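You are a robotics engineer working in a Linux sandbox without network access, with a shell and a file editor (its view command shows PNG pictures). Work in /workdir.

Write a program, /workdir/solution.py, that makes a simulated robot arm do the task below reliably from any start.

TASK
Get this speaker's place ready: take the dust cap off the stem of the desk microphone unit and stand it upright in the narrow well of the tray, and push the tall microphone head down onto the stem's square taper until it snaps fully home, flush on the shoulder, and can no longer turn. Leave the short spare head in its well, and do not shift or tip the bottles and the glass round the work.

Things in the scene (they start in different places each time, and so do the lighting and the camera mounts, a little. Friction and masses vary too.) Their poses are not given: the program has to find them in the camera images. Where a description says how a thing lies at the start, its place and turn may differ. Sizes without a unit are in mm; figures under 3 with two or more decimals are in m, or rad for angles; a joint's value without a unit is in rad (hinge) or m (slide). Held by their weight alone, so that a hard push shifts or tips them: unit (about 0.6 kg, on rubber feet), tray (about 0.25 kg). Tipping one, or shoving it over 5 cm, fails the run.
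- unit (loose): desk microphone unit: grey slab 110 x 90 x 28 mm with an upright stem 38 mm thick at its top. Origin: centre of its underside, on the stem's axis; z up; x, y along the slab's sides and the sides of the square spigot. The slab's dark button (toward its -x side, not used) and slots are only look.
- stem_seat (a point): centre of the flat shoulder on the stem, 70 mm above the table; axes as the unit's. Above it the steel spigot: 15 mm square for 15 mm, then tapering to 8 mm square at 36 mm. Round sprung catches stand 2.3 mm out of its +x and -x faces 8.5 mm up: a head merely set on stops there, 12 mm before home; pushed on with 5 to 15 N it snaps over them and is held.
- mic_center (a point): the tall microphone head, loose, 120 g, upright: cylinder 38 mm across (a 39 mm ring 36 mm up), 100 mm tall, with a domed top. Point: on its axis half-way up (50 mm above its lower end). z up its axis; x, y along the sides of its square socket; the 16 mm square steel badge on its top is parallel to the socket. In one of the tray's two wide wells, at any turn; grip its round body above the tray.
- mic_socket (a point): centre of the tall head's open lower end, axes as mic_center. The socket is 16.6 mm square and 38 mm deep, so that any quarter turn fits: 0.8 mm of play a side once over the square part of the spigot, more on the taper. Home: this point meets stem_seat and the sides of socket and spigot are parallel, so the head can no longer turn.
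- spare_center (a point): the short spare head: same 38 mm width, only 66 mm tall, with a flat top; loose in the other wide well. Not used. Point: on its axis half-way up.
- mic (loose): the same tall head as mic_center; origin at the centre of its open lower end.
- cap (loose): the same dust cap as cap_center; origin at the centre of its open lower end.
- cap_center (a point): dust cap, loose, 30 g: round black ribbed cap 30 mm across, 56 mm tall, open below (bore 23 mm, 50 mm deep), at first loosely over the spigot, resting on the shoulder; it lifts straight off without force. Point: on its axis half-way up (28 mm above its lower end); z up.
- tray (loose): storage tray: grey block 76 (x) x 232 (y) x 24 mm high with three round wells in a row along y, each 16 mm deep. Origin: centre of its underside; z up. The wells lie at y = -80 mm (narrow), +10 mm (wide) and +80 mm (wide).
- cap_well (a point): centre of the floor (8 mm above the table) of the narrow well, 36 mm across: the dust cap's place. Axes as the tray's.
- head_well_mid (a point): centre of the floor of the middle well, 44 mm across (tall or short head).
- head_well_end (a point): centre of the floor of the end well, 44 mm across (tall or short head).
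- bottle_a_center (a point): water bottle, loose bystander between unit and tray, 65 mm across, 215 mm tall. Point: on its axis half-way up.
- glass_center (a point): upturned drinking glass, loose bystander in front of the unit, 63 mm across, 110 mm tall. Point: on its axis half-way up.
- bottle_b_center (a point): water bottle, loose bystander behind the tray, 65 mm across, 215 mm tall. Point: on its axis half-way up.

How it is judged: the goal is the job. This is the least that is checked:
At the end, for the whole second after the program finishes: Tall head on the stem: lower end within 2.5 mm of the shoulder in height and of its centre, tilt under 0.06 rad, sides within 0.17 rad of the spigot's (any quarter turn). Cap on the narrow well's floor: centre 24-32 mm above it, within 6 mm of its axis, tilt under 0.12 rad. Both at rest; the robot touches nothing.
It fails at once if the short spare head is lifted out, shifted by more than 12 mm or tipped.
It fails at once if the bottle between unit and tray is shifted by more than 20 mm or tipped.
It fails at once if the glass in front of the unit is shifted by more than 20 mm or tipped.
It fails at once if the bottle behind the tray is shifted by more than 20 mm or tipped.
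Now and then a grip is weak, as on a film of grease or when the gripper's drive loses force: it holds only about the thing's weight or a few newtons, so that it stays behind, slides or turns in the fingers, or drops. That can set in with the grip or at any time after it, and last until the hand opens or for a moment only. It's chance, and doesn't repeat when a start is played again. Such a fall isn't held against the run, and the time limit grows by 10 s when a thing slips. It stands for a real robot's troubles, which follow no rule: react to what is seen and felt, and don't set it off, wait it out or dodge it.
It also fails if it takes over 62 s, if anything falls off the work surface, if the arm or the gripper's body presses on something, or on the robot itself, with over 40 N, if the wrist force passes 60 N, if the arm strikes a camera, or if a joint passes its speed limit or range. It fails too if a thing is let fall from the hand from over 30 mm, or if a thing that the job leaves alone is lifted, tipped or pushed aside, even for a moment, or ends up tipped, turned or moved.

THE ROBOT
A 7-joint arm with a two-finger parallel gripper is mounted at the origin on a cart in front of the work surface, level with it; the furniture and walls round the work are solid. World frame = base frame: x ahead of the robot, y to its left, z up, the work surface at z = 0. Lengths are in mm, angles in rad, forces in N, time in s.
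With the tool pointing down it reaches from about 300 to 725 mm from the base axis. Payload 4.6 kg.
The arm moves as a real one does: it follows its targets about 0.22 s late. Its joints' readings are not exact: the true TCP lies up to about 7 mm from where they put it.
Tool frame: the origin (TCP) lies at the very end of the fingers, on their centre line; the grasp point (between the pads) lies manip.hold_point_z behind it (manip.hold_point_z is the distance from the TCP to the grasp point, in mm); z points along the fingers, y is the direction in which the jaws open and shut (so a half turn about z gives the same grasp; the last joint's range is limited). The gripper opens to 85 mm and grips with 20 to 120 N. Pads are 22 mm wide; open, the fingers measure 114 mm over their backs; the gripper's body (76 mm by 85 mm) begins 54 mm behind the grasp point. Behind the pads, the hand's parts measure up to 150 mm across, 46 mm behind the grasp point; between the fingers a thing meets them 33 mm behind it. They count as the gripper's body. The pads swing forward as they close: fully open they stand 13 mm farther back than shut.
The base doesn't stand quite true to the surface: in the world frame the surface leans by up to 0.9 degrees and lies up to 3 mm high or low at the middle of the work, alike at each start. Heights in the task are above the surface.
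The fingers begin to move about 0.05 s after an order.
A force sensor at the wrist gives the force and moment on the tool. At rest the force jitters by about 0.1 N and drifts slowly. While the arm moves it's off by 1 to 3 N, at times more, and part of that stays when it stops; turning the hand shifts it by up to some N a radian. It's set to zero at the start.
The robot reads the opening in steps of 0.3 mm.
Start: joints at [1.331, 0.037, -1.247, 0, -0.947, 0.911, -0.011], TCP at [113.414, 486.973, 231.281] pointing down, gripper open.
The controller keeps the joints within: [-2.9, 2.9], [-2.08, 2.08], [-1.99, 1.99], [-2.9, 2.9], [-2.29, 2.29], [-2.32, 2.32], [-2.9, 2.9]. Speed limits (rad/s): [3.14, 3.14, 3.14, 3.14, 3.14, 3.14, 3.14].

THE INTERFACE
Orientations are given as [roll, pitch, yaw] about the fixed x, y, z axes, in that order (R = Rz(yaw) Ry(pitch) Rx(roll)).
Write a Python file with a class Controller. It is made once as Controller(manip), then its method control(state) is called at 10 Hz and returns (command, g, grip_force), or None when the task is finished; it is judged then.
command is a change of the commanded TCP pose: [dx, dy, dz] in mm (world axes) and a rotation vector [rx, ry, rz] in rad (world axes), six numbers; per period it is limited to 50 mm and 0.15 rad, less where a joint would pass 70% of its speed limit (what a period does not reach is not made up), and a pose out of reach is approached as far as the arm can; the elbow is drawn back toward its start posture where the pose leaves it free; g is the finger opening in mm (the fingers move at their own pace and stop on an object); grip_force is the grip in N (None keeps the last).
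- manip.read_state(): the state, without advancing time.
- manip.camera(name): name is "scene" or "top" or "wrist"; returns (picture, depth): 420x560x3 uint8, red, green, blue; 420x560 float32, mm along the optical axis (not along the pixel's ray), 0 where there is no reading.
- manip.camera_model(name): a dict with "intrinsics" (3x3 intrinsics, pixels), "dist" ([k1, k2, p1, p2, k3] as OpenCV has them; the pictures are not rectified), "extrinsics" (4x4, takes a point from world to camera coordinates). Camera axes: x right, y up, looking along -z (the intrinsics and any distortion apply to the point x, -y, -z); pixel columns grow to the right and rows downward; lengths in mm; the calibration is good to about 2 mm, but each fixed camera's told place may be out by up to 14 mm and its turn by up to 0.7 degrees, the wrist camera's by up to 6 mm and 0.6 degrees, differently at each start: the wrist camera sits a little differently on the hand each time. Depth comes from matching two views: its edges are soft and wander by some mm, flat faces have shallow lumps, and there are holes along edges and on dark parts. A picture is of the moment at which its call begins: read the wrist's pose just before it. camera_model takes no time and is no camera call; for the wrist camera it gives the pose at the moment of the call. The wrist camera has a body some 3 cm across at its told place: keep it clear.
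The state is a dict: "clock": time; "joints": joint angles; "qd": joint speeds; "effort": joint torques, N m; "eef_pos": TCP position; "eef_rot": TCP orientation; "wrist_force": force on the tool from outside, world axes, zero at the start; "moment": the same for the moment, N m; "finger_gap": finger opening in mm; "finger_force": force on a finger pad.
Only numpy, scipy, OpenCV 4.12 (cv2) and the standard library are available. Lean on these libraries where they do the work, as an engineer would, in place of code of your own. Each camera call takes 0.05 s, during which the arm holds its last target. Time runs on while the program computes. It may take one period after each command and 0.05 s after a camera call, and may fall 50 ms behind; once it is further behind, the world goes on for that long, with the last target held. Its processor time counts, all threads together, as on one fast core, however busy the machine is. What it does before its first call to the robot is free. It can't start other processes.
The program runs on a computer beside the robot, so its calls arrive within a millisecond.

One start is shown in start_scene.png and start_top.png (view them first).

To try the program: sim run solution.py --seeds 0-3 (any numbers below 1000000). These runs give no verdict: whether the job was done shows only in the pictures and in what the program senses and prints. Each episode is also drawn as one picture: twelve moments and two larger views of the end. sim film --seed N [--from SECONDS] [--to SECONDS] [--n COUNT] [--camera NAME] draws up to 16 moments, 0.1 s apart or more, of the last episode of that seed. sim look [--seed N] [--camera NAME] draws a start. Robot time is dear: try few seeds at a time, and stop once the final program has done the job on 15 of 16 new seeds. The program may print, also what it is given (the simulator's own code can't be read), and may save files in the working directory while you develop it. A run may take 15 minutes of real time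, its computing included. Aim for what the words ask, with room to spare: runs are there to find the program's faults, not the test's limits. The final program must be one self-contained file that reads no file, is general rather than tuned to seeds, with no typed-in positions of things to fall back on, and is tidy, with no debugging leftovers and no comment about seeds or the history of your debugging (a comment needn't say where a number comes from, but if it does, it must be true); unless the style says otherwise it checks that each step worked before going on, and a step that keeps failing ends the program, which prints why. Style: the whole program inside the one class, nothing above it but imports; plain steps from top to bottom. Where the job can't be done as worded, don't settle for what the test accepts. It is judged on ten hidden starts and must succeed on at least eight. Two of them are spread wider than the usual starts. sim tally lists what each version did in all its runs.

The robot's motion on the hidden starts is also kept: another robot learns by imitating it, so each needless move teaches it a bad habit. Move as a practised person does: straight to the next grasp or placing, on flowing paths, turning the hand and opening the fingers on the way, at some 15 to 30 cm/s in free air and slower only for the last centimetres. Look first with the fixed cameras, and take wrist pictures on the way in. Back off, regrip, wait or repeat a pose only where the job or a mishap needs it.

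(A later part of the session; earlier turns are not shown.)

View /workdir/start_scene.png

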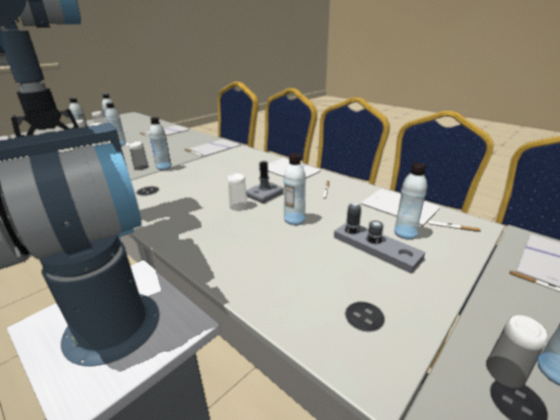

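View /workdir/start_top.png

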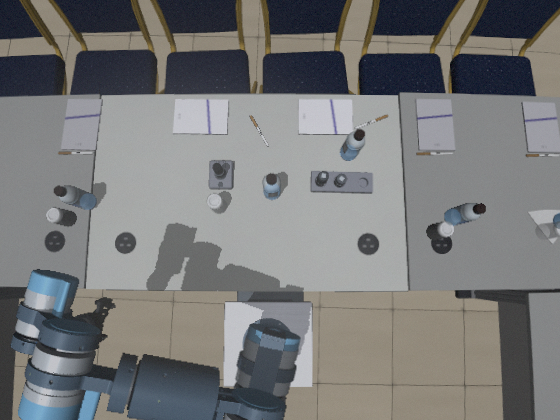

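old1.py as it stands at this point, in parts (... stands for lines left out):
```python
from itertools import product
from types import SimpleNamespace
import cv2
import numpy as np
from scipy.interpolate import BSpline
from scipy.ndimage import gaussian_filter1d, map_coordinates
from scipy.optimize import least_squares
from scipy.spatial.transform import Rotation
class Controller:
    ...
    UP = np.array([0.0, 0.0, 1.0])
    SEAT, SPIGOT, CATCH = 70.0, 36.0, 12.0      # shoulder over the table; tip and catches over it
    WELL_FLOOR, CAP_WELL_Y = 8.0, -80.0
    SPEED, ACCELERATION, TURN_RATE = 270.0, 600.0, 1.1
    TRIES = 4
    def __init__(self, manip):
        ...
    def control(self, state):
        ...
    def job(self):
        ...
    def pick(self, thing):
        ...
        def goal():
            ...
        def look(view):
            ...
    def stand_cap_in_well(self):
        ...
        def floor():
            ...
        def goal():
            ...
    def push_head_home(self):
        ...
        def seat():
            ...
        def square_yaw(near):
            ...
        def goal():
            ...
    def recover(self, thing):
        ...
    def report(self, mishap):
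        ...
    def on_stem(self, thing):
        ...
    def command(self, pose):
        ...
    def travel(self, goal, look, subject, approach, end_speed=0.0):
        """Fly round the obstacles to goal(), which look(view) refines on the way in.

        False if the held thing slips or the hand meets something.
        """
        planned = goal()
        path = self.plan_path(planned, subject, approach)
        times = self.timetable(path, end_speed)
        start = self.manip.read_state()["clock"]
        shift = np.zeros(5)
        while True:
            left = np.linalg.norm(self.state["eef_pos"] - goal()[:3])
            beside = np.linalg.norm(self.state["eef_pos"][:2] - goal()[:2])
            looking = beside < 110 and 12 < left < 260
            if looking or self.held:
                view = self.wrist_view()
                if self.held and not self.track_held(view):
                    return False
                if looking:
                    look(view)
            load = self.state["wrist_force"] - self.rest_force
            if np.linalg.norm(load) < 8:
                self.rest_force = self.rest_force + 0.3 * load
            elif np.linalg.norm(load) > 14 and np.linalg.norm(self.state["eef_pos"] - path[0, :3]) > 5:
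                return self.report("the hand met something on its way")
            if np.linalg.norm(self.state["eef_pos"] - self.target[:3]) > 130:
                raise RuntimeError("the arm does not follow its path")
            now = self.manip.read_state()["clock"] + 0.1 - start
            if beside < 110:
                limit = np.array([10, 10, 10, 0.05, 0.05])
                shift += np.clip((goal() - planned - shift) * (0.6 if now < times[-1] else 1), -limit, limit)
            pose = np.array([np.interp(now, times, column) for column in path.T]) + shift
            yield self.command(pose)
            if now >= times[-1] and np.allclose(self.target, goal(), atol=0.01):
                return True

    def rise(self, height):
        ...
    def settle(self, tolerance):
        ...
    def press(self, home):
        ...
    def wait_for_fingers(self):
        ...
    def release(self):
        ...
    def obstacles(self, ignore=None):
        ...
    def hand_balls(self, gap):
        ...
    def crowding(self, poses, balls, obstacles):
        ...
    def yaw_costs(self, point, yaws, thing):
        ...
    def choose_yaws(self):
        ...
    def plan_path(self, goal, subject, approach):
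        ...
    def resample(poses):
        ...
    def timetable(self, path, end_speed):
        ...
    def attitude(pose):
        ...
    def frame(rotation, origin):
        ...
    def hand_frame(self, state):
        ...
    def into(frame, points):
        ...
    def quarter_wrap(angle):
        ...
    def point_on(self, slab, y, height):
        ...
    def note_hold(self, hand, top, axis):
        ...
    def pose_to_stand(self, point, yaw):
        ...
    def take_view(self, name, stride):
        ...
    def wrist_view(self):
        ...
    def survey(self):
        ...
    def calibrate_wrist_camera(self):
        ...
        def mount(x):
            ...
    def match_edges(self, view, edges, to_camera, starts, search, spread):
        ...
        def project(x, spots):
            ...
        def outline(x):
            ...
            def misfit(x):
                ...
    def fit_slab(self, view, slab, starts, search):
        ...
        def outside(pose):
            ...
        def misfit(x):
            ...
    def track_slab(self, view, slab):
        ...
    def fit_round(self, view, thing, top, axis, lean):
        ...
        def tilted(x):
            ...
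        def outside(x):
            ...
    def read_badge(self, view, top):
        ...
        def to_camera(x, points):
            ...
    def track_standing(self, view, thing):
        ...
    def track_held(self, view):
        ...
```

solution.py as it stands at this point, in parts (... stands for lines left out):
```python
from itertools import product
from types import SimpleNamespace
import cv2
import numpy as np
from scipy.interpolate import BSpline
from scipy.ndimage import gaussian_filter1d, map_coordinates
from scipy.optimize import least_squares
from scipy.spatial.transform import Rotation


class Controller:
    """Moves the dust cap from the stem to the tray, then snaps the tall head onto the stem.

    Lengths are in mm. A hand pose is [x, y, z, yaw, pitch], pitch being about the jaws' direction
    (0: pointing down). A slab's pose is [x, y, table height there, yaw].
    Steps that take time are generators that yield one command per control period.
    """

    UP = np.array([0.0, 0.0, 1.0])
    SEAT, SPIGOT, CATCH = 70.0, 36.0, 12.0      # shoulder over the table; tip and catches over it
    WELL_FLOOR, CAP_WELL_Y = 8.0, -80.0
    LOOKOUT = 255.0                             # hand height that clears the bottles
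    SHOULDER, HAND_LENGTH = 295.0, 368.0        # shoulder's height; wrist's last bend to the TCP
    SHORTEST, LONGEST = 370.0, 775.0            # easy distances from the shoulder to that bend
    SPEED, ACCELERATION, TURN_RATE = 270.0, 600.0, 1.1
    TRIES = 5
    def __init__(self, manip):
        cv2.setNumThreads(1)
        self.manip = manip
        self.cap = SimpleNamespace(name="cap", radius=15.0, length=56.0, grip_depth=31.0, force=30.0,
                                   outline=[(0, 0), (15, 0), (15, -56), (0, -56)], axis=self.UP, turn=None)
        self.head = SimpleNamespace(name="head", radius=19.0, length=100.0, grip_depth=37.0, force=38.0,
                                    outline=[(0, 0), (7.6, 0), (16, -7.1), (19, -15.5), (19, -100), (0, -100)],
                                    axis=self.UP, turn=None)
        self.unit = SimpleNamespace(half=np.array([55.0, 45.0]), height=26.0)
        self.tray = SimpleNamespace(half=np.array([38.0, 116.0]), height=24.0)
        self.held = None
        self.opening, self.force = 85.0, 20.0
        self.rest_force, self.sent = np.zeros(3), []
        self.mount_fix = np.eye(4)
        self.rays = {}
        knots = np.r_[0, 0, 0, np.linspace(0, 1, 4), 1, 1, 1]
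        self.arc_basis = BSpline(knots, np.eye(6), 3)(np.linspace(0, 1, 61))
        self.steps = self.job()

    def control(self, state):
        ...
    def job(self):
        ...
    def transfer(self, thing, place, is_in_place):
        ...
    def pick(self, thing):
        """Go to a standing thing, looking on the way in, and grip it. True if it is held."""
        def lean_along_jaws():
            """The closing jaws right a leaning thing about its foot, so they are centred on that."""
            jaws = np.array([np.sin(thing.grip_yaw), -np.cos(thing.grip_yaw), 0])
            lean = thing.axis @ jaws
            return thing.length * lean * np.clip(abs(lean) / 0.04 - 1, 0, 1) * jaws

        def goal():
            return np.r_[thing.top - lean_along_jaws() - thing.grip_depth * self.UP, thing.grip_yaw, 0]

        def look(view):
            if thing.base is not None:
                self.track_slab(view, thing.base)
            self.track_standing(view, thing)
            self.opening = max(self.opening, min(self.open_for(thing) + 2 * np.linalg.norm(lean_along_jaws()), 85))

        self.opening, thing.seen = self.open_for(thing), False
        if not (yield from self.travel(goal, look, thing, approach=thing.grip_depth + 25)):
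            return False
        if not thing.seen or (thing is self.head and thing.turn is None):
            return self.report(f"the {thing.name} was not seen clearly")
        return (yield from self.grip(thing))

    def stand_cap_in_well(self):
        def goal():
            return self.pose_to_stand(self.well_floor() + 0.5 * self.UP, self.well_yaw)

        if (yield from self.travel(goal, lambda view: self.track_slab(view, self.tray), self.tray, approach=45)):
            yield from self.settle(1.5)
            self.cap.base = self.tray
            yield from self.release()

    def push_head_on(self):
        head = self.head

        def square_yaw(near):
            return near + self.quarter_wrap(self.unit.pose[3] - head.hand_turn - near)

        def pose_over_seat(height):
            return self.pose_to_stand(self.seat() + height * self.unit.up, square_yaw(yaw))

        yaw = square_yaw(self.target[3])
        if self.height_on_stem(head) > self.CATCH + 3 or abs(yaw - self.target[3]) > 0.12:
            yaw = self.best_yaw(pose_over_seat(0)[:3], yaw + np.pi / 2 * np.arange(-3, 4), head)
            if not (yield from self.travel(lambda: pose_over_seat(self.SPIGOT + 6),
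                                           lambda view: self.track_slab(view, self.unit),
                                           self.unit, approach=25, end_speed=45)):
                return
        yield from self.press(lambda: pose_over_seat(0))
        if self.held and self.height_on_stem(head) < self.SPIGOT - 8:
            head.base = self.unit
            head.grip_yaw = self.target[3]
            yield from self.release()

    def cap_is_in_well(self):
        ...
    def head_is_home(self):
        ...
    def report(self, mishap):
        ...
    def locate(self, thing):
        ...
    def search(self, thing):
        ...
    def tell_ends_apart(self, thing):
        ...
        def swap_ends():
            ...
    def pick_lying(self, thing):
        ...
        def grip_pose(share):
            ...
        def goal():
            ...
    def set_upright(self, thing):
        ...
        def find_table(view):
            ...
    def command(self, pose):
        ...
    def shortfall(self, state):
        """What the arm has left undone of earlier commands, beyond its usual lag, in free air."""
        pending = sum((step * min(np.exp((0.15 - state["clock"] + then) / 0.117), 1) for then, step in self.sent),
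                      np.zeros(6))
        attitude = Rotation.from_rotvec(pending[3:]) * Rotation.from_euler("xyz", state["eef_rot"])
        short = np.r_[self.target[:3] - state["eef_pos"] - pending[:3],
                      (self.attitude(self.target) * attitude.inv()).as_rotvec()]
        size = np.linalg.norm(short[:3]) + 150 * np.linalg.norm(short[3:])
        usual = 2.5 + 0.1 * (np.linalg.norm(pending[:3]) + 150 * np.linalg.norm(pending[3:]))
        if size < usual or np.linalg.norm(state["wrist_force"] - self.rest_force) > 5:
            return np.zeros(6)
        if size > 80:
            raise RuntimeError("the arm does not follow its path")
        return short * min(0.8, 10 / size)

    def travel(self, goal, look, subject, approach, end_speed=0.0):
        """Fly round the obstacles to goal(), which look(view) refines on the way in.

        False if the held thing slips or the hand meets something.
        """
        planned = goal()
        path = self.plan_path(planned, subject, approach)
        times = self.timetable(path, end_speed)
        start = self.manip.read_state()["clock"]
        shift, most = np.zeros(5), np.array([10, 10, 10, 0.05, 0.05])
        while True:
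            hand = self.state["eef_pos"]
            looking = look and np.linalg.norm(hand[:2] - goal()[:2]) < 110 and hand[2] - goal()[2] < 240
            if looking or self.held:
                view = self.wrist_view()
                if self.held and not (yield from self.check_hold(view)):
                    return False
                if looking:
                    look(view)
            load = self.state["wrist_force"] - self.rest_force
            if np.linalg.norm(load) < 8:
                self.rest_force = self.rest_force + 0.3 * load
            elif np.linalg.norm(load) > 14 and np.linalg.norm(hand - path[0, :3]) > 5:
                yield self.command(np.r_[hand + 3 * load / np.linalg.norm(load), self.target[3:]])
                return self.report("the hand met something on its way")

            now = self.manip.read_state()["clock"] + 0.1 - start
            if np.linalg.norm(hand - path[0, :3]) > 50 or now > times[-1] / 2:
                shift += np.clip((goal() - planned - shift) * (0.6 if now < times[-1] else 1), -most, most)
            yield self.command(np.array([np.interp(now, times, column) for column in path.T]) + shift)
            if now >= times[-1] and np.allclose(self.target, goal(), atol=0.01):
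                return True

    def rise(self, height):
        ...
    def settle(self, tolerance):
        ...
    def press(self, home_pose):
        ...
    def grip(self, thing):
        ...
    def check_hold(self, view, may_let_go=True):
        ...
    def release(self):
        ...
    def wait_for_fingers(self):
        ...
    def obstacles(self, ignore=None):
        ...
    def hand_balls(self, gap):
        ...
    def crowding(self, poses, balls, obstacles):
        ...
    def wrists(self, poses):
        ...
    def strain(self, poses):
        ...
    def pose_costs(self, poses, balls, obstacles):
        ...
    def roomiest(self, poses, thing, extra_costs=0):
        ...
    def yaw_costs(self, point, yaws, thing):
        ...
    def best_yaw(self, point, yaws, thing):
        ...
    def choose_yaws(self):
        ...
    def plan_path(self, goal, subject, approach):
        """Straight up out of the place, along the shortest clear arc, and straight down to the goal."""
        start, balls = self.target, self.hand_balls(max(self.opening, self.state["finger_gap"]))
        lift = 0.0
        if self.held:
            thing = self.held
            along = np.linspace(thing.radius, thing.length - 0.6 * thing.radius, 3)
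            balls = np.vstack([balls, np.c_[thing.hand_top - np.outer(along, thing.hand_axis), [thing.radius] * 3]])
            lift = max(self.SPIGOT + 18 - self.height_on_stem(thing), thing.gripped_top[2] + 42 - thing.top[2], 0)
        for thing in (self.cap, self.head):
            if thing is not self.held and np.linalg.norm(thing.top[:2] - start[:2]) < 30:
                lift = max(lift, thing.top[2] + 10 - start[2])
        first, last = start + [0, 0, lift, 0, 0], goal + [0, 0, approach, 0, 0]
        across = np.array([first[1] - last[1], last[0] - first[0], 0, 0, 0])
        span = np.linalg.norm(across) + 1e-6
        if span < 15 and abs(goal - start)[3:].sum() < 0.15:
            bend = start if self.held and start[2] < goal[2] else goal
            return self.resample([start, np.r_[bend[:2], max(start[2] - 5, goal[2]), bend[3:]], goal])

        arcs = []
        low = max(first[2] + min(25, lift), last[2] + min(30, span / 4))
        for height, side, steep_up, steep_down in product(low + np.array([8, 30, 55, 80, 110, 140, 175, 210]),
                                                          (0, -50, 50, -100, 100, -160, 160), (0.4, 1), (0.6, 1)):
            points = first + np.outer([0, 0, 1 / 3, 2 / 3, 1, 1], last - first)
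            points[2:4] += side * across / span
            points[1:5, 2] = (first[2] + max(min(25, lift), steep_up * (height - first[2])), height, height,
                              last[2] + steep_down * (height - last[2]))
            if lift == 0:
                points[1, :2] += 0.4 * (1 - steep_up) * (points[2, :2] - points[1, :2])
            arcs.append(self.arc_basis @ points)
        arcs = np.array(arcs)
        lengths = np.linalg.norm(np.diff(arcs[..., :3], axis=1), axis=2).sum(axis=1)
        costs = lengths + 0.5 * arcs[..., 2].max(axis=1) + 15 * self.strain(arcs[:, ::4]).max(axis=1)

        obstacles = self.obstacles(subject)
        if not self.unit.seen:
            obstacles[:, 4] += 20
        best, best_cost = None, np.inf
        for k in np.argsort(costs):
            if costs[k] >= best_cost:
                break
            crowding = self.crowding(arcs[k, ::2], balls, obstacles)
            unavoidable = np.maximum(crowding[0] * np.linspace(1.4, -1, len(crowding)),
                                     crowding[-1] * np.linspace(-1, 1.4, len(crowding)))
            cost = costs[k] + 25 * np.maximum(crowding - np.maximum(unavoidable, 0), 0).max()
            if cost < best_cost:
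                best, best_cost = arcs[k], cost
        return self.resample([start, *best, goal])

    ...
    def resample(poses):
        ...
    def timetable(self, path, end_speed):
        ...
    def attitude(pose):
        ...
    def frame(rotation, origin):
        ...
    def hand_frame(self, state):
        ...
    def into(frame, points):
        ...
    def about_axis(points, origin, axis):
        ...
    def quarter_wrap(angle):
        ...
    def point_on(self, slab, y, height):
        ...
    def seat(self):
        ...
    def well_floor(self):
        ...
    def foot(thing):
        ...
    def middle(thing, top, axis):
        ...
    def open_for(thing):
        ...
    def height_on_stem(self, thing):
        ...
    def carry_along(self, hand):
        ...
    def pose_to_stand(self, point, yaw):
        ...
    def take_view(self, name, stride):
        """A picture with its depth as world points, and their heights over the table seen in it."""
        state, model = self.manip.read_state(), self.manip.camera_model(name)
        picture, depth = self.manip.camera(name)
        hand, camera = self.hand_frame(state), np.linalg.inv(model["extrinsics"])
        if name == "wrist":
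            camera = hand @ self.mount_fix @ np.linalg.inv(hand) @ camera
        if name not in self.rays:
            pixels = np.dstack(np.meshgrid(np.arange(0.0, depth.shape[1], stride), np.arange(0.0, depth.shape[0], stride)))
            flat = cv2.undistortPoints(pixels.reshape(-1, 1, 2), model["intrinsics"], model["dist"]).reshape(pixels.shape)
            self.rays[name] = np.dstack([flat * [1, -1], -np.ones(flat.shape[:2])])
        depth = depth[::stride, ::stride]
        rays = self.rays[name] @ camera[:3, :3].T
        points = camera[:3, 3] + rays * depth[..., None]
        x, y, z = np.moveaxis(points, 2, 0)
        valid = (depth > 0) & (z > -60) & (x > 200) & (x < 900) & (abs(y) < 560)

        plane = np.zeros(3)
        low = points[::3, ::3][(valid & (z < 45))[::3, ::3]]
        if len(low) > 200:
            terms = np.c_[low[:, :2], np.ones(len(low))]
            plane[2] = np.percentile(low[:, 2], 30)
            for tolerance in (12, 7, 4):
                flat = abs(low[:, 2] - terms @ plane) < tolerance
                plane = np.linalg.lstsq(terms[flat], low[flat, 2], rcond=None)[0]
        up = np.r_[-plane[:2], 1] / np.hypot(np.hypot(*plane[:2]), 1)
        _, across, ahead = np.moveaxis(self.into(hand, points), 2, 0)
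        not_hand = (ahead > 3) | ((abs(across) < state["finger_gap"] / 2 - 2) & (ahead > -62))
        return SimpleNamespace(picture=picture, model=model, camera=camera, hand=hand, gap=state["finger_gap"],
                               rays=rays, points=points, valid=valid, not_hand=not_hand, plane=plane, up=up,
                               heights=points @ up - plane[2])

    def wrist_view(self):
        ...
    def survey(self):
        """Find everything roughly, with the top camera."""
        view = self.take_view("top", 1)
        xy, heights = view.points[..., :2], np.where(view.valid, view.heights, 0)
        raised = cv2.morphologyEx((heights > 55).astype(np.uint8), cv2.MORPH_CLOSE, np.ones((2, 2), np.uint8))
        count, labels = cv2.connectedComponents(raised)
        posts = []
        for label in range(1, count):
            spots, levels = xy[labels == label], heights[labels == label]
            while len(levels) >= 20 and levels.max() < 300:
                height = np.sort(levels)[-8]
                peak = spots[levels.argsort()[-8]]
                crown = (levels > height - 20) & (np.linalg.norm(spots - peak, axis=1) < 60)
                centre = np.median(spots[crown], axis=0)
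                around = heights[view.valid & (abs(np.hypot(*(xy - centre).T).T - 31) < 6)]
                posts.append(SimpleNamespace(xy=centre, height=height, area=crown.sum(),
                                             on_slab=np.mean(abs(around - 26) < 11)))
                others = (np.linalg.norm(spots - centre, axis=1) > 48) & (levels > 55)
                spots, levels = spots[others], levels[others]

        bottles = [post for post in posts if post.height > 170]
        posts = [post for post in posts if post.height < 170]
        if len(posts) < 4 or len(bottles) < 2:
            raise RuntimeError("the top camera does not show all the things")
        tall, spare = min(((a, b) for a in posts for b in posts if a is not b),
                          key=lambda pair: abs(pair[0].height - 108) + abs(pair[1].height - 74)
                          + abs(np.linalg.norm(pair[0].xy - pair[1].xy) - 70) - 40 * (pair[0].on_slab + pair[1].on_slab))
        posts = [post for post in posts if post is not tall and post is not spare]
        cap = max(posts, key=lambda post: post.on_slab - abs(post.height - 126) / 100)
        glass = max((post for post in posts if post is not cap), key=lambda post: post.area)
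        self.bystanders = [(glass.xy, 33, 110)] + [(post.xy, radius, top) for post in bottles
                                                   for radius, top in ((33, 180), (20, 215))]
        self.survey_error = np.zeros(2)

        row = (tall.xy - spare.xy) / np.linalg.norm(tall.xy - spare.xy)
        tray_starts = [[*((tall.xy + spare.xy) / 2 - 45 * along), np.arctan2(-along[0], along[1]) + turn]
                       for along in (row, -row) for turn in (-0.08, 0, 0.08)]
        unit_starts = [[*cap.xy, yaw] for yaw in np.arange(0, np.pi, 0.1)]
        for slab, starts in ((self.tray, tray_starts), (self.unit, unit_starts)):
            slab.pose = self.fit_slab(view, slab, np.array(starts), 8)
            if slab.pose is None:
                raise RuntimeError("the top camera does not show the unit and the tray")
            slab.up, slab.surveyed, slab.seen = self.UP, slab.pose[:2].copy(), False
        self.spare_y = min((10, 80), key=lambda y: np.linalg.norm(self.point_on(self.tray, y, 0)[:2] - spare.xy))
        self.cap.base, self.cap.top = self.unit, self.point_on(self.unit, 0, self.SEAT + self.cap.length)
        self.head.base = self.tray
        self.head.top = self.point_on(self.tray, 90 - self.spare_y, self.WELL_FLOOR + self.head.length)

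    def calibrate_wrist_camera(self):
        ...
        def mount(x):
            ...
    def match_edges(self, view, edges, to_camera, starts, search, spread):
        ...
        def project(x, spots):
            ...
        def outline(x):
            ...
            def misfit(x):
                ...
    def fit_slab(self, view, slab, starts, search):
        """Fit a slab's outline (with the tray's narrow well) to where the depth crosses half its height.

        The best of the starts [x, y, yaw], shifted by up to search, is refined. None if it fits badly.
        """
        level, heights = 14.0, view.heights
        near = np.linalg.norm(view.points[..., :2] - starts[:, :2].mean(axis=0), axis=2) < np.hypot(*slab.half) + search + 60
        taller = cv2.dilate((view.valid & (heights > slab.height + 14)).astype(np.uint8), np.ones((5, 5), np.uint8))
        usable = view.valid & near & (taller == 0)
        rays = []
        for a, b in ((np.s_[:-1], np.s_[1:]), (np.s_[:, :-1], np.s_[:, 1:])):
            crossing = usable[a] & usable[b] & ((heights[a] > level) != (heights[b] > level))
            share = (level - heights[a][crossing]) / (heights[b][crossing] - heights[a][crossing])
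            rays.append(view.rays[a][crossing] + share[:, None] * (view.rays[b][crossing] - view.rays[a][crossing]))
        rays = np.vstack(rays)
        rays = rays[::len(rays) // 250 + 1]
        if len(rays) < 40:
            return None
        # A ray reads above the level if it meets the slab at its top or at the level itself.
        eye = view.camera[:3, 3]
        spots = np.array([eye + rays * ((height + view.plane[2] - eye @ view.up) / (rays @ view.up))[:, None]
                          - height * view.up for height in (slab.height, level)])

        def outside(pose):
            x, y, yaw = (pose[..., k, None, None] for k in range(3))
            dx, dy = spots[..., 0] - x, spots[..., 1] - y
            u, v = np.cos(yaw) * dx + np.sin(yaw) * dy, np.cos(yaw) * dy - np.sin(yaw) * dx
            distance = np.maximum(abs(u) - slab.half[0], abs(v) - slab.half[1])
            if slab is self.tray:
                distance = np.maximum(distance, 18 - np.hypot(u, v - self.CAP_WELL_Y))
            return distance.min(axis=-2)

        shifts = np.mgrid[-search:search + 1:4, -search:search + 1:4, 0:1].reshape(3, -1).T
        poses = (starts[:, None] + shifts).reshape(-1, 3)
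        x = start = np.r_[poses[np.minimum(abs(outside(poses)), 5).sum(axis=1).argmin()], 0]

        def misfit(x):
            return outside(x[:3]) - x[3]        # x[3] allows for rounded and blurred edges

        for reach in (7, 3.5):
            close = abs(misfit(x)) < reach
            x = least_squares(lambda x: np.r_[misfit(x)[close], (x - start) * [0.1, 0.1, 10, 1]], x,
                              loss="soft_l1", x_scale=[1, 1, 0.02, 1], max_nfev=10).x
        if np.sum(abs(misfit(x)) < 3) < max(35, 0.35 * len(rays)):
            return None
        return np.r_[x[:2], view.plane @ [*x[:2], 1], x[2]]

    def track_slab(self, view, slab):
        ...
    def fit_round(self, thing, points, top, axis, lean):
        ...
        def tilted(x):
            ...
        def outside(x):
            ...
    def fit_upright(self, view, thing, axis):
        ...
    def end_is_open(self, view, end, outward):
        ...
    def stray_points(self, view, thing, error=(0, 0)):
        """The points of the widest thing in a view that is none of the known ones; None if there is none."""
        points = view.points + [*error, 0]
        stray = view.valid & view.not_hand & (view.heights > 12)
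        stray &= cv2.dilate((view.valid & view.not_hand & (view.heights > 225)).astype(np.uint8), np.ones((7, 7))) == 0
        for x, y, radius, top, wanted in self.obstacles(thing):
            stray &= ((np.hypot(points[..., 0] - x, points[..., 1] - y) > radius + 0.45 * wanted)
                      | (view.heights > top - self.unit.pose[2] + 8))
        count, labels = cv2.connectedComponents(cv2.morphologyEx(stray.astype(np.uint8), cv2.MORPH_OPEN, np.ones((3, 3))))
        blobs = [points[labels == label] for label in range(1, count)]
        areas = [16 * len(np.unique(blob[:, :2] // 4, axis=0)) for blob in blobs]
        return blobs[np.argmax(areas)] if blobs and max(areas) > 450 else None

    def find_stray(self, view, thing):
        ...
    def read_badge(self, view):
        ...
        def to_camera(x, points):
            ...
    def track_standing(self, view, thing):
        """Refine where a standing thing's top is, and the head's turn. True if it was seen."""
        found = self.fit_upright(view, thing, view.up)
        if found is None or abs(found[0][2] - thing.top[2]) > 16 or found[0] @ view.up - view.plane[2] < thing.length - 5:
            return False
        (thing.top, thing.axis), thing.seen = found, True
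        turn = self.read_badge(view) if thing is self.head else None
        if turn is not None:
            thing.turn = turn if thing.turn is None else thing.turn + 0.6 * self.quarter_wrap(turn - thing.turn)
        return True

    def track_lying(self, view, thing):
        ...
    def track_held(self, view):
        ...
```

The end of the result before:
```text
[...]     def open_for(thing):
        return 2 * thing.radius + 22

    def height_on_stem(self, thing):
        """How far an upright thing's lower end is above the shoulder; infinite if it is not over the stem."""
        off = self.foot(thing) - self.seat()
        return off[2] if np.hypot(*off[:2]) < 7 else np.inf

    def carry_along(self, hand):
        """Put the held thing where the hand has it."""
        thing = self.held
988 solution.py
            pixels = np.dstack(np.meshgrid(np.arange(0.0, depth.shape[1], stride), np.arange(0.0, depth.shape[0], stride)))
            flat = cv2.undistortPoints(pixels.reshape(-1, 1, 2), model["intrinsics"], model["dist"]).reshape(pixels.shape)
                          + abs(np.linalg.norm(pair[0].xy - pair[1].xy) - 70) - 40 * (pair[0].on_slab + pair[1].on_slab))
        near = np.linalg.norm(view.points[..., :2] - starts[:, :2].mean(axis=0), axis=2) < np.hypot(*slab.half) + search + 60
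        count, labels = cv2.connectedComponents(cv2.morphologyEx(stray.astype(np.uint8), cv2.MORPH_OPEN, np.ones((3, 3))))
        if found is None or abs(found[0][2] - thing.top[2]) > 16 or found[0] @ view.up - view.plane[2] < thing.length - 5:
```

```bash
cd /workdir; python3 - <<'E'
s=open('solution.py').read()
def rep(a,b):
    global s
    assert s.count(a)==1,a
    s=s.replace(a,b)
rep('''    Steps that take time are generators that yield one command per control period.
''','''    The cap and the head ("things") have a top centre, an axis toward the top, the slab they stand on
    (base) and, the head only, the turn of its square; hand_* is the same in the hand's frame.
    Steps that take time are generators that yield one command per control period.
''')
rep('''            yield self.command(np.array([np.interp(now, times, column) for column in path.T]) + shift)
''','''            pose = np.array([np.interp(now, times, column) for column in path.T]) + shift
            if look and not subject.seen and np.linalg.norm((pose - goal())[:3]) < 0.7 * approach:
                return self.report(f"the wrist camera does not find the {subject.name}")
            yield self.command(pose)
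''')
rep("False if the held thing slips or the hand meets something.","False if the held thing is lost, the hand meets something or the subject is not seen in time.")
rep('''        if not thing.seen or (thing is self.head and thing.turn is None):
            return self.report(f"the {thing.name} was not seen clearly")''','''        if thing is self.head and thing.turn is None:
            return self.report("the head's badge cannot be made out")''')
rep("SimpleNamespace(half=np.array([55.0, 45.0]), height=26.0)",'SimpleNamespace(name="unit", half=np.array([55.0, 45.0]), height=26.0)  # rounded top edge')
rep("SimpleNamespace(half=np.array([38.0, 116.0])",'SimpleNamespace(name="tray", half=np.array([38.0, 116.0])')
rep("    def stand_cap_in_well(self):\n",'    def stand_cap_in_well(self):\n        """Carry the held cap to the narrow well and let go of it on the floor."""\n')
rep("    def push_head_on(self):\n",'    def push_head_on(self):\n        """Carry the held head over the stem, square to the spigot, push it on and let go."""\n')
rep('''beyond its usual lag, in free air."""
''','''beyond its usual lag, in free air."""
        # The arm answers a step after 0.15 s and then closes in with a time constant of 0.117 s.
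''')
rep('''        best, best_cost = None, np.inf
''','''        # Crowding that the two ends impose is not held against an arc near those ends.
        best, best_cost = None, np.inf
''')
rep("            obstacles[:, 4] += 20\n","            obstacles[:, 4] += 20       # the top camera's error is not known yet\n")
rep('''            pixels = np.dstack(np.meshgrid(np.arange(0.0, depth.shape[1], stride), np.arange(0.0, depth.shape[0], stride)))
            flat = cv2.undistortPoints(pixels.reshape(-1, 1, 2), model["intrinsics"], model["dist"]).reshape(pixels.shape)
''','''            pixels = np.dstack(np.meshgrid(*(np.arange(0.0, size, stride) for size in depth.shape[::-1])))
            flat = cv2.undistortPoints(pixels.reshape(-1, 1, 2), model["intrinsics"], model["dist"])
            flat = flat.reshape(pixels.shape)
''')
rep('''- 70) - 40 * (pair''','''- 70)
                          - 40 * (pair''')
rep('''        near = np.linalg.norm(view.points[..., :2] - starts[:, :2].mean(axis=0), axis=2) < np.hypot(*slab.half) + search + 60
''','''        apart = np.linalg.norm(view.points[..., :2] - starts[:, :2].mean(axis=0), axis=2)
        near = apart < np.hypot(*slab.half) + search + 60
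''')
rep('''        count, labels = cv2.connectedComponents(cv2.morphologyEx(stray.astype(np.uint8), cv2.MORPH_OPEN, np.ones((3, 3))))
''','''        stray = cv2.morphologyEx(stray.astype(np.uint8), cv2.MORPH_OPEN, np.ones((3, 3)))
        count, labels = cv2.connectedComponents(stray)
''')
rep('''        if found is None or abs(found[0][2] - thing.top[2]) > 16 or found[0] @ view.up - view.plane[2] < thing.length - 5:
''','''        if (found is None or abs(found[0][2] - thing.top[2]) > 16
                or found[0] @ view.up - view.plane[2] < thing.length - 5):
''')
open('solution.py','w').write(s)
E
sed -n '/# -* seeing/,/def calibrate/p' solution.py; sim run solution.py --seeds 100-103
```

```text
    # ------------------------------------------------------------------ seeing

    def take_view(self, name, stride):
        """A picture with its depth as world points, and their heights over the table seen in it."""
        state, model = self.manip.read_state(), self.manip.camera_model(name)
        picture, depth = self.manip.camera(name)
        hand, camera = self.hand_frame(state), np.linalg.inv(model["extrinsics"])
        if name == "wrist":
            camera = hand @ self.mount_fix @ np.linalg.inv(hand) @ camera
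        if name not in self.rays:
            pixels = np.dstack(np.meshgrid(*(np.arange(0.0, size, stride) for size in depth.shape[::-1])))
            flat = cv2.undistortPoints(pixels.reshape(-1, 1, 2), model["intrinsics"], model["dist"])
            flat = flat.reshape(pixels.shape)
            self.rays[name] = np.dstack([flat * [1, -1], -np.ones(flat.shape[:2])])
        depth = depth[::stride, ::stride]
        rays = self.rays[name] @ camera[:3, :3].T
        points = camera[:3, 3] + rays * depth[..., None]
        x, y, z = np.moveaxis(points, 2, 0)
        valid = (depth > 0) & (z > -60) & (x > 200) & (x < 900) & (abs(y) < 560)

        plane = np.zeros(3)
        low = points[::3, ::3][(valid & (z < 45))[::3, ::3]]
        if len(low) > 200:
            terms = np.c_[low[:, :2], np.ones(len(low))]
            plane[2] = np.percentile(low[:, 2], 30)
            for tolerance in (12, 7, 4):
                flat = abs(low[:, 2] - terms @ plane) < tolerance
                plane = np.linalg.lstsq(terms[flat], low[flat, 2], rcond=None)[0]
        up = np.r_[-plane[:2], 1] / np.hypot(np.hypot(*plane[:2]), 1)
        _, across, ahead = np.moveaxis(self.into(hand, points), 2, 0)
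        not_hand = (ahead > 3) | ((abs(across) < state["finger_gap"] / 2 - 2) & (ahead > -62))
        return SimpleNamespace(picture=picture, model=model, camera=camera, hand=hand, gap=state["finger_gap"],
                               rays=rays, points=points, valid=valid, not_hand=not_hand, plane=plane, up=up,
                               heights=points @ up - plane[2])

    def wrist_view(self):
        return self.take_view("wrist", 2)

    def survey(self):
        """Find everything roughly, with the top camera."""
        view = self.take_view("top", 1)
        xy, heights = view.points[..., :2], np.where(view.valid, view.heights, 0)
        raised = cv2.morphologyEx((heights > 55).astype(np.uint8), cv2.MORPH_CLOSE, np.ones((2, 2), np.uint8))
        count, labels = cv2.connectedComponents(raised)
        posts = []
        for label in range(1, count):
            spots, levels = xy[labels == label], heights[labels == label]
            while len(levels) >= 20 and levels.max() < 300:
                height = np.sort(levels)[-8]
                peak = spots[levels.argsort()[-8]]
                crown = (levels > height - 20) & (np.linalg.norm(spots - peak, axis=1) < 60)
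                centre = np.median(spots[crown], axis=0)
                around = heights[view.valid & (abs(np.hypot(*(xy - centre).T).T - 31) < 6)]
                posts.append(SimpleNamespace(xy=centre, height=height, area=crown.sum(),
                                             on_slab=np.mean(abs(around - 26) < 11)))
                others = (np.linalg.norm(spots - centre, axis=1) > 48) & (levels > 55)
                spots, levels = spots[others], levels[others]

        bottles = [post for post in posts if post.height > 170]
        posts = [post for post in posts if post.height < 170]
        if len(posts) < 4 or len(bottles) < 2:
            raise RuntimeError("the top camera does not show all the things")
        tall, spare = min(((a, b) for a in posts for b in posts if a is not b),
                          key=lambda pair: abs(pair[0].height - 108) + abs(pair[1].height - 74)
                          + abs(np.linalg.norm(pair[0].xy - pair[1].xy) - 70)
                          - 40 * (pair[0].on_slab + pair[1].on_slab))
        posts = [post for post in posts if post is not tall and post is not spare]
        cap = max(posts, key=lambda post: post.on_slab - abs(post.height - 126) / 100)
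        glass = max((post for post in posts if post is not cap), key=lambda post: post.area)
        self.bystanders = [(glass.xy, 33, 110)] + [(post.xy, radius, top) for post in bottles
                                                   for radius, top in ((33, 180), (20, 215))]
        self.survey_error = np.zeros(2)

        row = (tall.xy - spare.xy) / np.linalg.norm(tall.xy - spare.xy)
        tray_starts = [[*((tall.xy + spare.xy) / 2 - 45 * along), np.arctan2(-along[0], along[1]) + turn]
                       for along in (row, -row) for turn in (-0.08, 0, 0.08)]
        unit_starts = [[*cap.xy, yaw] for yaw in np.arange(0, np.pi, 0.1)]
        for slab, starts in ((self.tray, tray_starts), (self.unit, unit_starts)):
            slab.pose = self.fit_slab(view, slab, np.array(starts), 8)
            if slab.pose is None:
                raise RuntimeError("the top camera does not show the unit and the tray")
            slab.up, slab.surveyed, slab.seen = self.UP, slab.pose[:2].copy(), False
        self.spare_y = min((10, 80), key=lambda y: np.linalg.norm(self.point_on(self.tray, y, 0)[:2] - spare.xy))
        self.cap.base, self.cap.top = self.unit, self.point_on(self.unit, 0, self.SEAT + self.cap.length)
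        self.head.base = self.tray
        self.head.top = self.point_on(self.tray, 90 - self.spare_y, self.WELL_FLOOR + self.head.length)

    def calibrate_wrist_camera(self):
seed 100: ran (17.78 s, 0.18 s of it while the program computed)
  peaks (forces smoothed over 0.04 s; joint_speed as a share of its limit): {'wrist_N': 16.27, 'joint_speed': 0.35}
  printed:
    Done: the cap stands in its well and the head is home.
seed 101: ran (18.31 s, 0.31 s of it while the program computed)
  peaks (forces smoothed over 0.04 s; joint_speed as a share of its limit): {'wrist_N': 19.12, 'joint_speed': 0.34}
  printed:
    Done: the cap stands in its well and the head is home.
seed 102: ran (17.01 s, 0.31 s of it while the program computed)
  peaks (forces smoothed over 0.04 s; joint_speed as a share of its limit): {'wrist_N': 25.62, 'joint_speed': 0.25}
  printed:
    Done: the cap stands in its well and the head is home.
seed 103: ran (19.5 s, 0.25 s of it while the program computed)
  peaks (forces smoothed over 0.04 s; joint_speed as a share of its limit): {'wrist_N': 28.23, 'joint_speed': 0.34}
  printed:
    Done: the cap stands in its well and the head is home.
seed 100 drawn, picture: /workdir/pics/film_35_100.png
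seed 101 drawn, picture: /workdir/pics/film_35_101.png
seed 102 drawn, picture: /workdir/pics/film_35_102.png
seed 103 drawn, picture: /workdir/pics/film_35_103.png
4 run
```

```bash
cd /workdir; sim run solution.py --seeds 104-109 | grep -v drawn
```

```text
seed 104: ran (20.02 s, 0.52 s of it while the program computed)
  peaks (forces smoothed over 0.04 s; joint_speed as a share of its limit): {'wrist_N': 23.64, 'joint_speed': 0.27}
  printed:
    4.7 s: the grip on the cap is weak
    5.1 s: the cap is not in its place yet
    Done: the cap stands in its well and the head is home.
seed 105: ran (17.26 s, 0.36 s of it while the program computed)
  peaks (forces smoothed over 0.04 s; joint_speed as a share of its limit): {'wrist_N': 19.58, 'joint_speed': 0.26}
  printed:
    Done: the cap stands in its well and the head is home.
seed 106: ran (18.45 s, 0.4 s of it while the program computed)
  peaks (forces smoothed over 0.04 s; joint_speed as a share of its limit): {'wrist_N': 22.97, 'joint_speed': 0.35}
  printed:
    Done: the cap stands in its well and the head is home.
seed 107: ran (18.36 s, 0.61 s of it while the program computed)
  peaks (forces smoothed over 0.04 s; joint_speed as a share of its limit): {'wrist_N': 22.15, 'joint_speed': 0.19}
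  printed:
    Done: the cap stands in its well and the head is home.
seed 108: ran (18.42 s, 0.07 s of it while the program computed)
  peaks (forces smoothed over 0.04 s; joint_speed as a share of its limit): {'wrist_N': 22.16, 'joint_speed': 0.27}
  printed:
    Done: the cap stands in its well and the head is home.
seed 109: ran (18.07 s, 0.12 s of it while the program computed)
  peaks (forces smoothed over 0.04 s; joint_speed as a share of its limit): {'wrist_N': 24.34, 'joint_speed': 0.34}
  printed:
    Done: the cap stands in its well and the head is home.
6 run
```

```bash
cd /workdir; sim run solution.py --seeds 110-115 | grep -v drawn; sim tally | tail -4; python3 - <<'E'
import cv2,glob,numpy as np
ims=[]
for s in range(100,116):
    im=cv2.imread(sorted(glob.glob('pics/film_*_%d.png'%s))[-1]);a=cv2.resize(np.hstack([im[675+60:675+400,120:480],cv2.resize(im[675+110:675+310,760:1060],(510,340))]),None,fx=.64,fy=.64);cv2.putText(a,str(s),(5,20),0,.7,(0,0,255),2);ims.append(a)
ims+=[ims[0]*0]*2
cv2.imwrite('a.png',np.vstack([np.hstack(ims[i:i+3]) for i in range(0,18,3)]))
E
```

View /workdir/a.png

```text
seed 110: ran (21.17 s, 0.92 s of it while the program computed)
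  peaks (forces smoothed over 0.04 s; joint_speed as a share of its limit): {'wrist_N': 25.24, 'joint_speed': 0.3}
  printed:
    12.2 s: the grip on the head is weak
    12.5 s: the head is not in its place yet
    Done: the cap stands in its well and the head is home.
seed 111: ran (17.93 s, 0.83 s of it while the program computed)
  peaks (forces smoothed over 0.04 s; joint_speed as a share of its limit): {'wrist_N': 26.27, 'joint_speed': 0.33}
  printed:
    Done: the cap stands in its well and the head is home.
seed 112: ran (19.25 s, 0.9 s of it while the program computed)
  peaks (forces smoothed over 0.04 s; joint_speed as a share of its limit): {'wrist_N': 23.29, 'joint_speed': 0.16}
  printed:
    Done: the cap stands in its well and the head is home.
seed 113: ran (17.62 s, 0.62 s of it while the program computed)
  peaks (forces smoothed over 0.04 s; joint_speed as a share of its limit): {'wrist_N': 23.13, 'joint_speed': 0.33}
  printed:
    Done: the cap stands in its well and the head is home.
seed 114: ran (19.47 s, 0.38 s of it while the program computed)
  peaks (forces smoothed over 0.04 s; joint_speed as a share of its limit): {'wrist_N': 25.2, 'joint_speed': 0.32}
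  printed:
    Done: the cap stands in its well and the head is home.
seed 115: ran (19.02 s, 0.37 s of it while the program computed)
  peaks (forces smoothed over 0.04 s; joint_speed as a share of its limit): {'wrist_N': 31.46, 'joint_speed': 0.32}
  printed:
    Done: the cap stands in its well and the head is home.
6 run
version 12, dbg.py: 1 runs, on seeds 8; peak wrist force 9 N, highest fall 123 mm, largest shift of a thing to be left alone 0 mm
version 13, dbg.py: 1 runs, on seeds 10; peak wrist force 29 N, highest fall 6 mm, largest shift of a thing to be left alone 0 mm
version 14, dbg.py: 4 runs, on seeds 11-14; peak wrist force 32 N, highest fall 0 mm, largest shift of a thing to be left alone 0 mm
version 15, solution.py as it stands: 16 runs, on seeds 100-115; peak wrist force 32 N, highest fall 0 mm, largest shift of a thing to be left alone 0 mm
```

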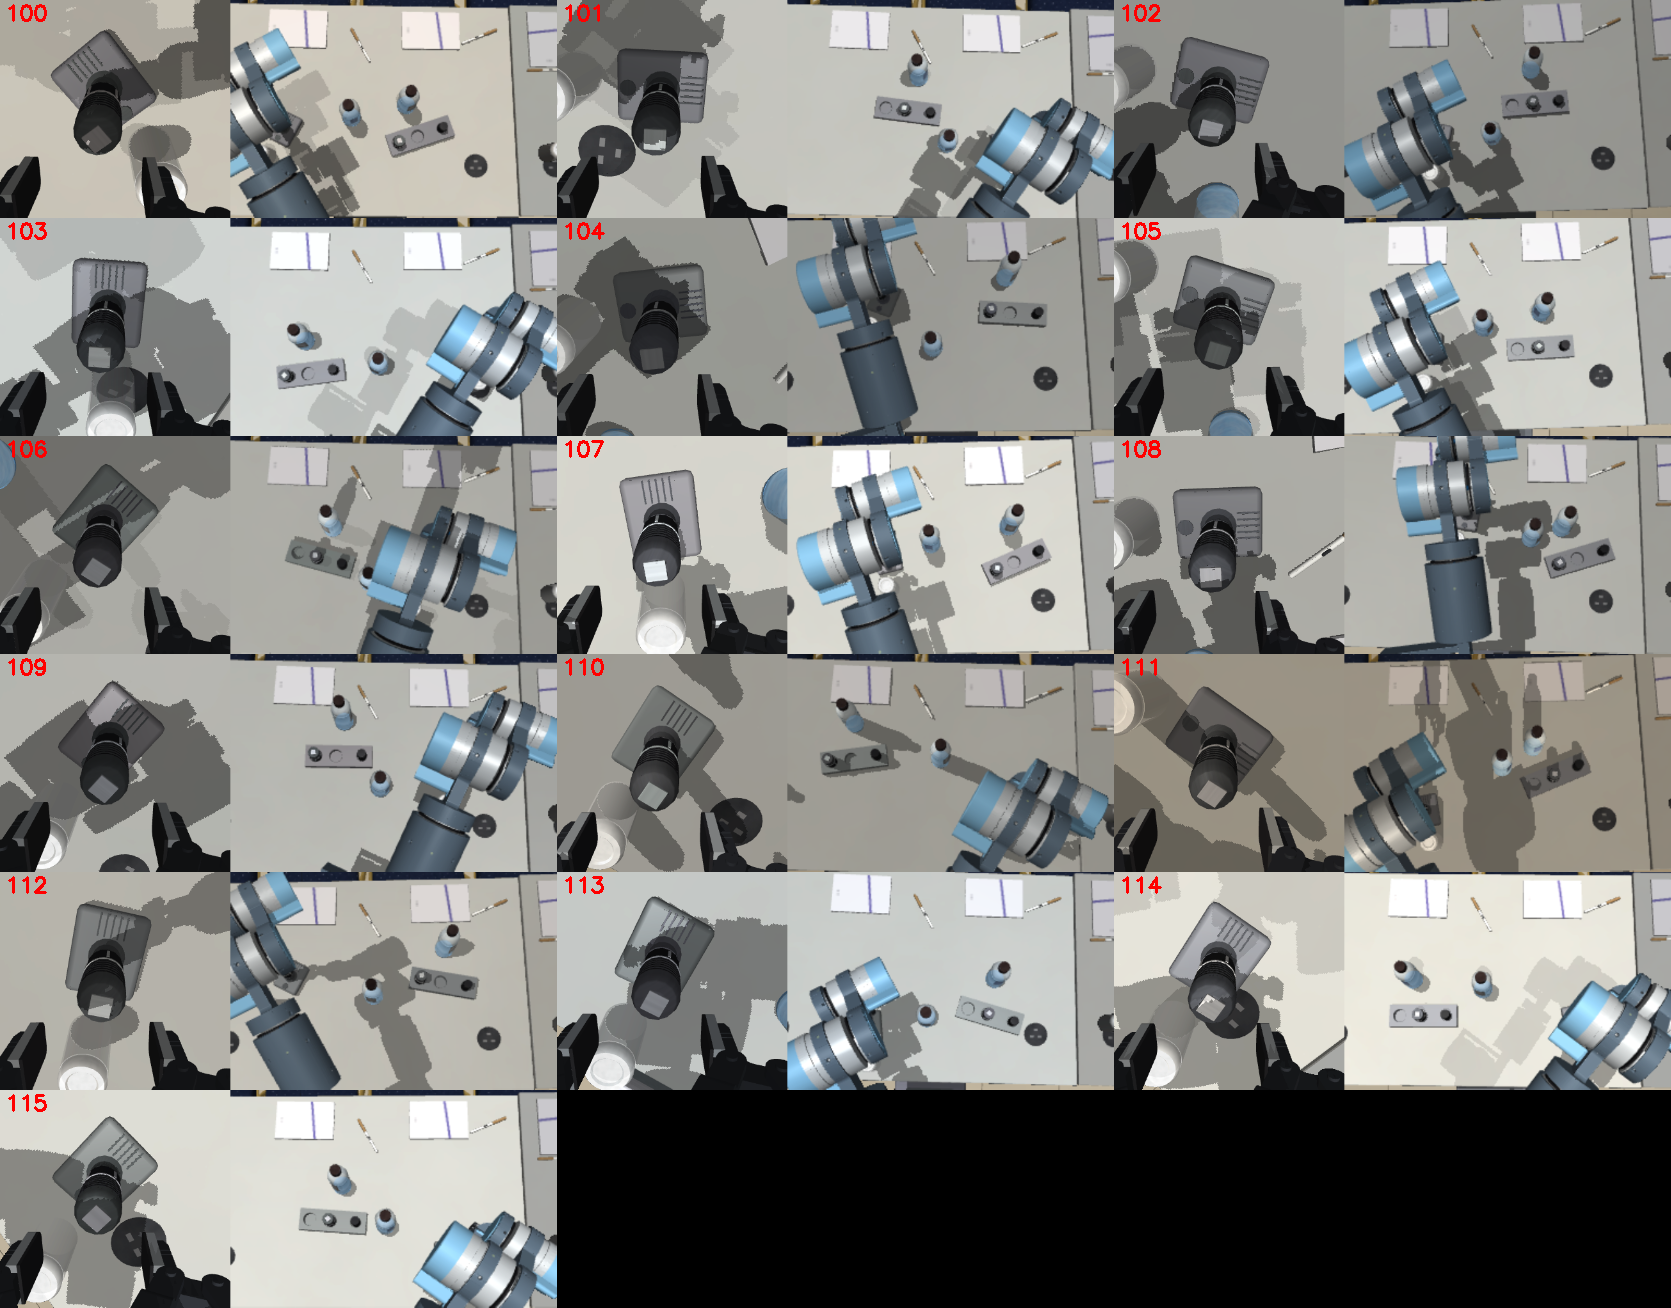

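```bash
cd /workdir; sim tally; rm -rf d r __pycache__ a.png b.png go goi cal.py core.py dbg.py dump.py fk.py inj.py inj2.py lib.py off.py old1.py rp.py salv.py tail.py tr.py v.py; ls; grep -nE "seed|pickle|open\(" solution.py
```

```text
versions 1-3: 12 runs
version 4, dbg.py: 1 runs, on seeds 0; peak wrist force 17 N, highest fall 0 mm, largest shift of a thing to be left alone 0 mm
version 5, dbg.py: 2 runs, on seeds 0-1; peak wrist force 32 N, highest fall 0 mm, largest shift of a thing to be left alone 0 mm
version 6, dbg.py: 4 runs, on seeds 2-5; peak wrist force 30 N, highest fall 0 mm, largest shift of a thing to be left alone 0 mm
version 7, dbg.py: 1 runs, on seeds 6; peak wrist force 61 N, highest fall 110 mm, largest shift of a thing to be left alone 0 mm
version 8, dbg.py: 1 runs, on seeds 7; peak wrist force 26 N, highest fall 121 mm, largest shift of a thing to be left alone 0 mm
version 9, dbg.py: 1 runs, on seeds 6; peak wrist force 24 N, highest fall 110 mm, largest shift of a thing to be left alone 0 mm
version 10, dbg.py: 2 runs, on seeds 8-9; peak wrist force 9 N, highest fall 122 mm, largest shift of a thing to be left alone 0 mm
version 11, dbg.py: 1 runs, on seeds 9; peak wrist force 26 N, highest fall 5 mm, largest shift of a thing to be left alone 0 mm
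version 12, dbg.py: 1 runs, on seeds 8; peak wrist force 9 N, highest fall 123 mm, largest shift of a thing to be left alone 0 mm
version 13, dbg.py: 1 runs, on seeds 10; peak wrist force 29 N, highest fall 6 mm, largest shift of a thing to be left alone 0 mm
version 14, dbg.py: 4 runs, on seeds 11-14; peak wrist force 32 N, highest fall 0 mm, largest shift of a thing to be left alone 0 mm
version 15, solution.py as it stands: 16 runs, on seeds 100-115; peak wrist force 32 N, highest fall 0 mm, largest shift of a thing to be left alone 0 mm
pics
solution.py
start_scene.png
start_top.png
223:        if self.end_is_open(view, thing.top, thing.axis):
915:    def end_is_open(self, view, end, outward):
```

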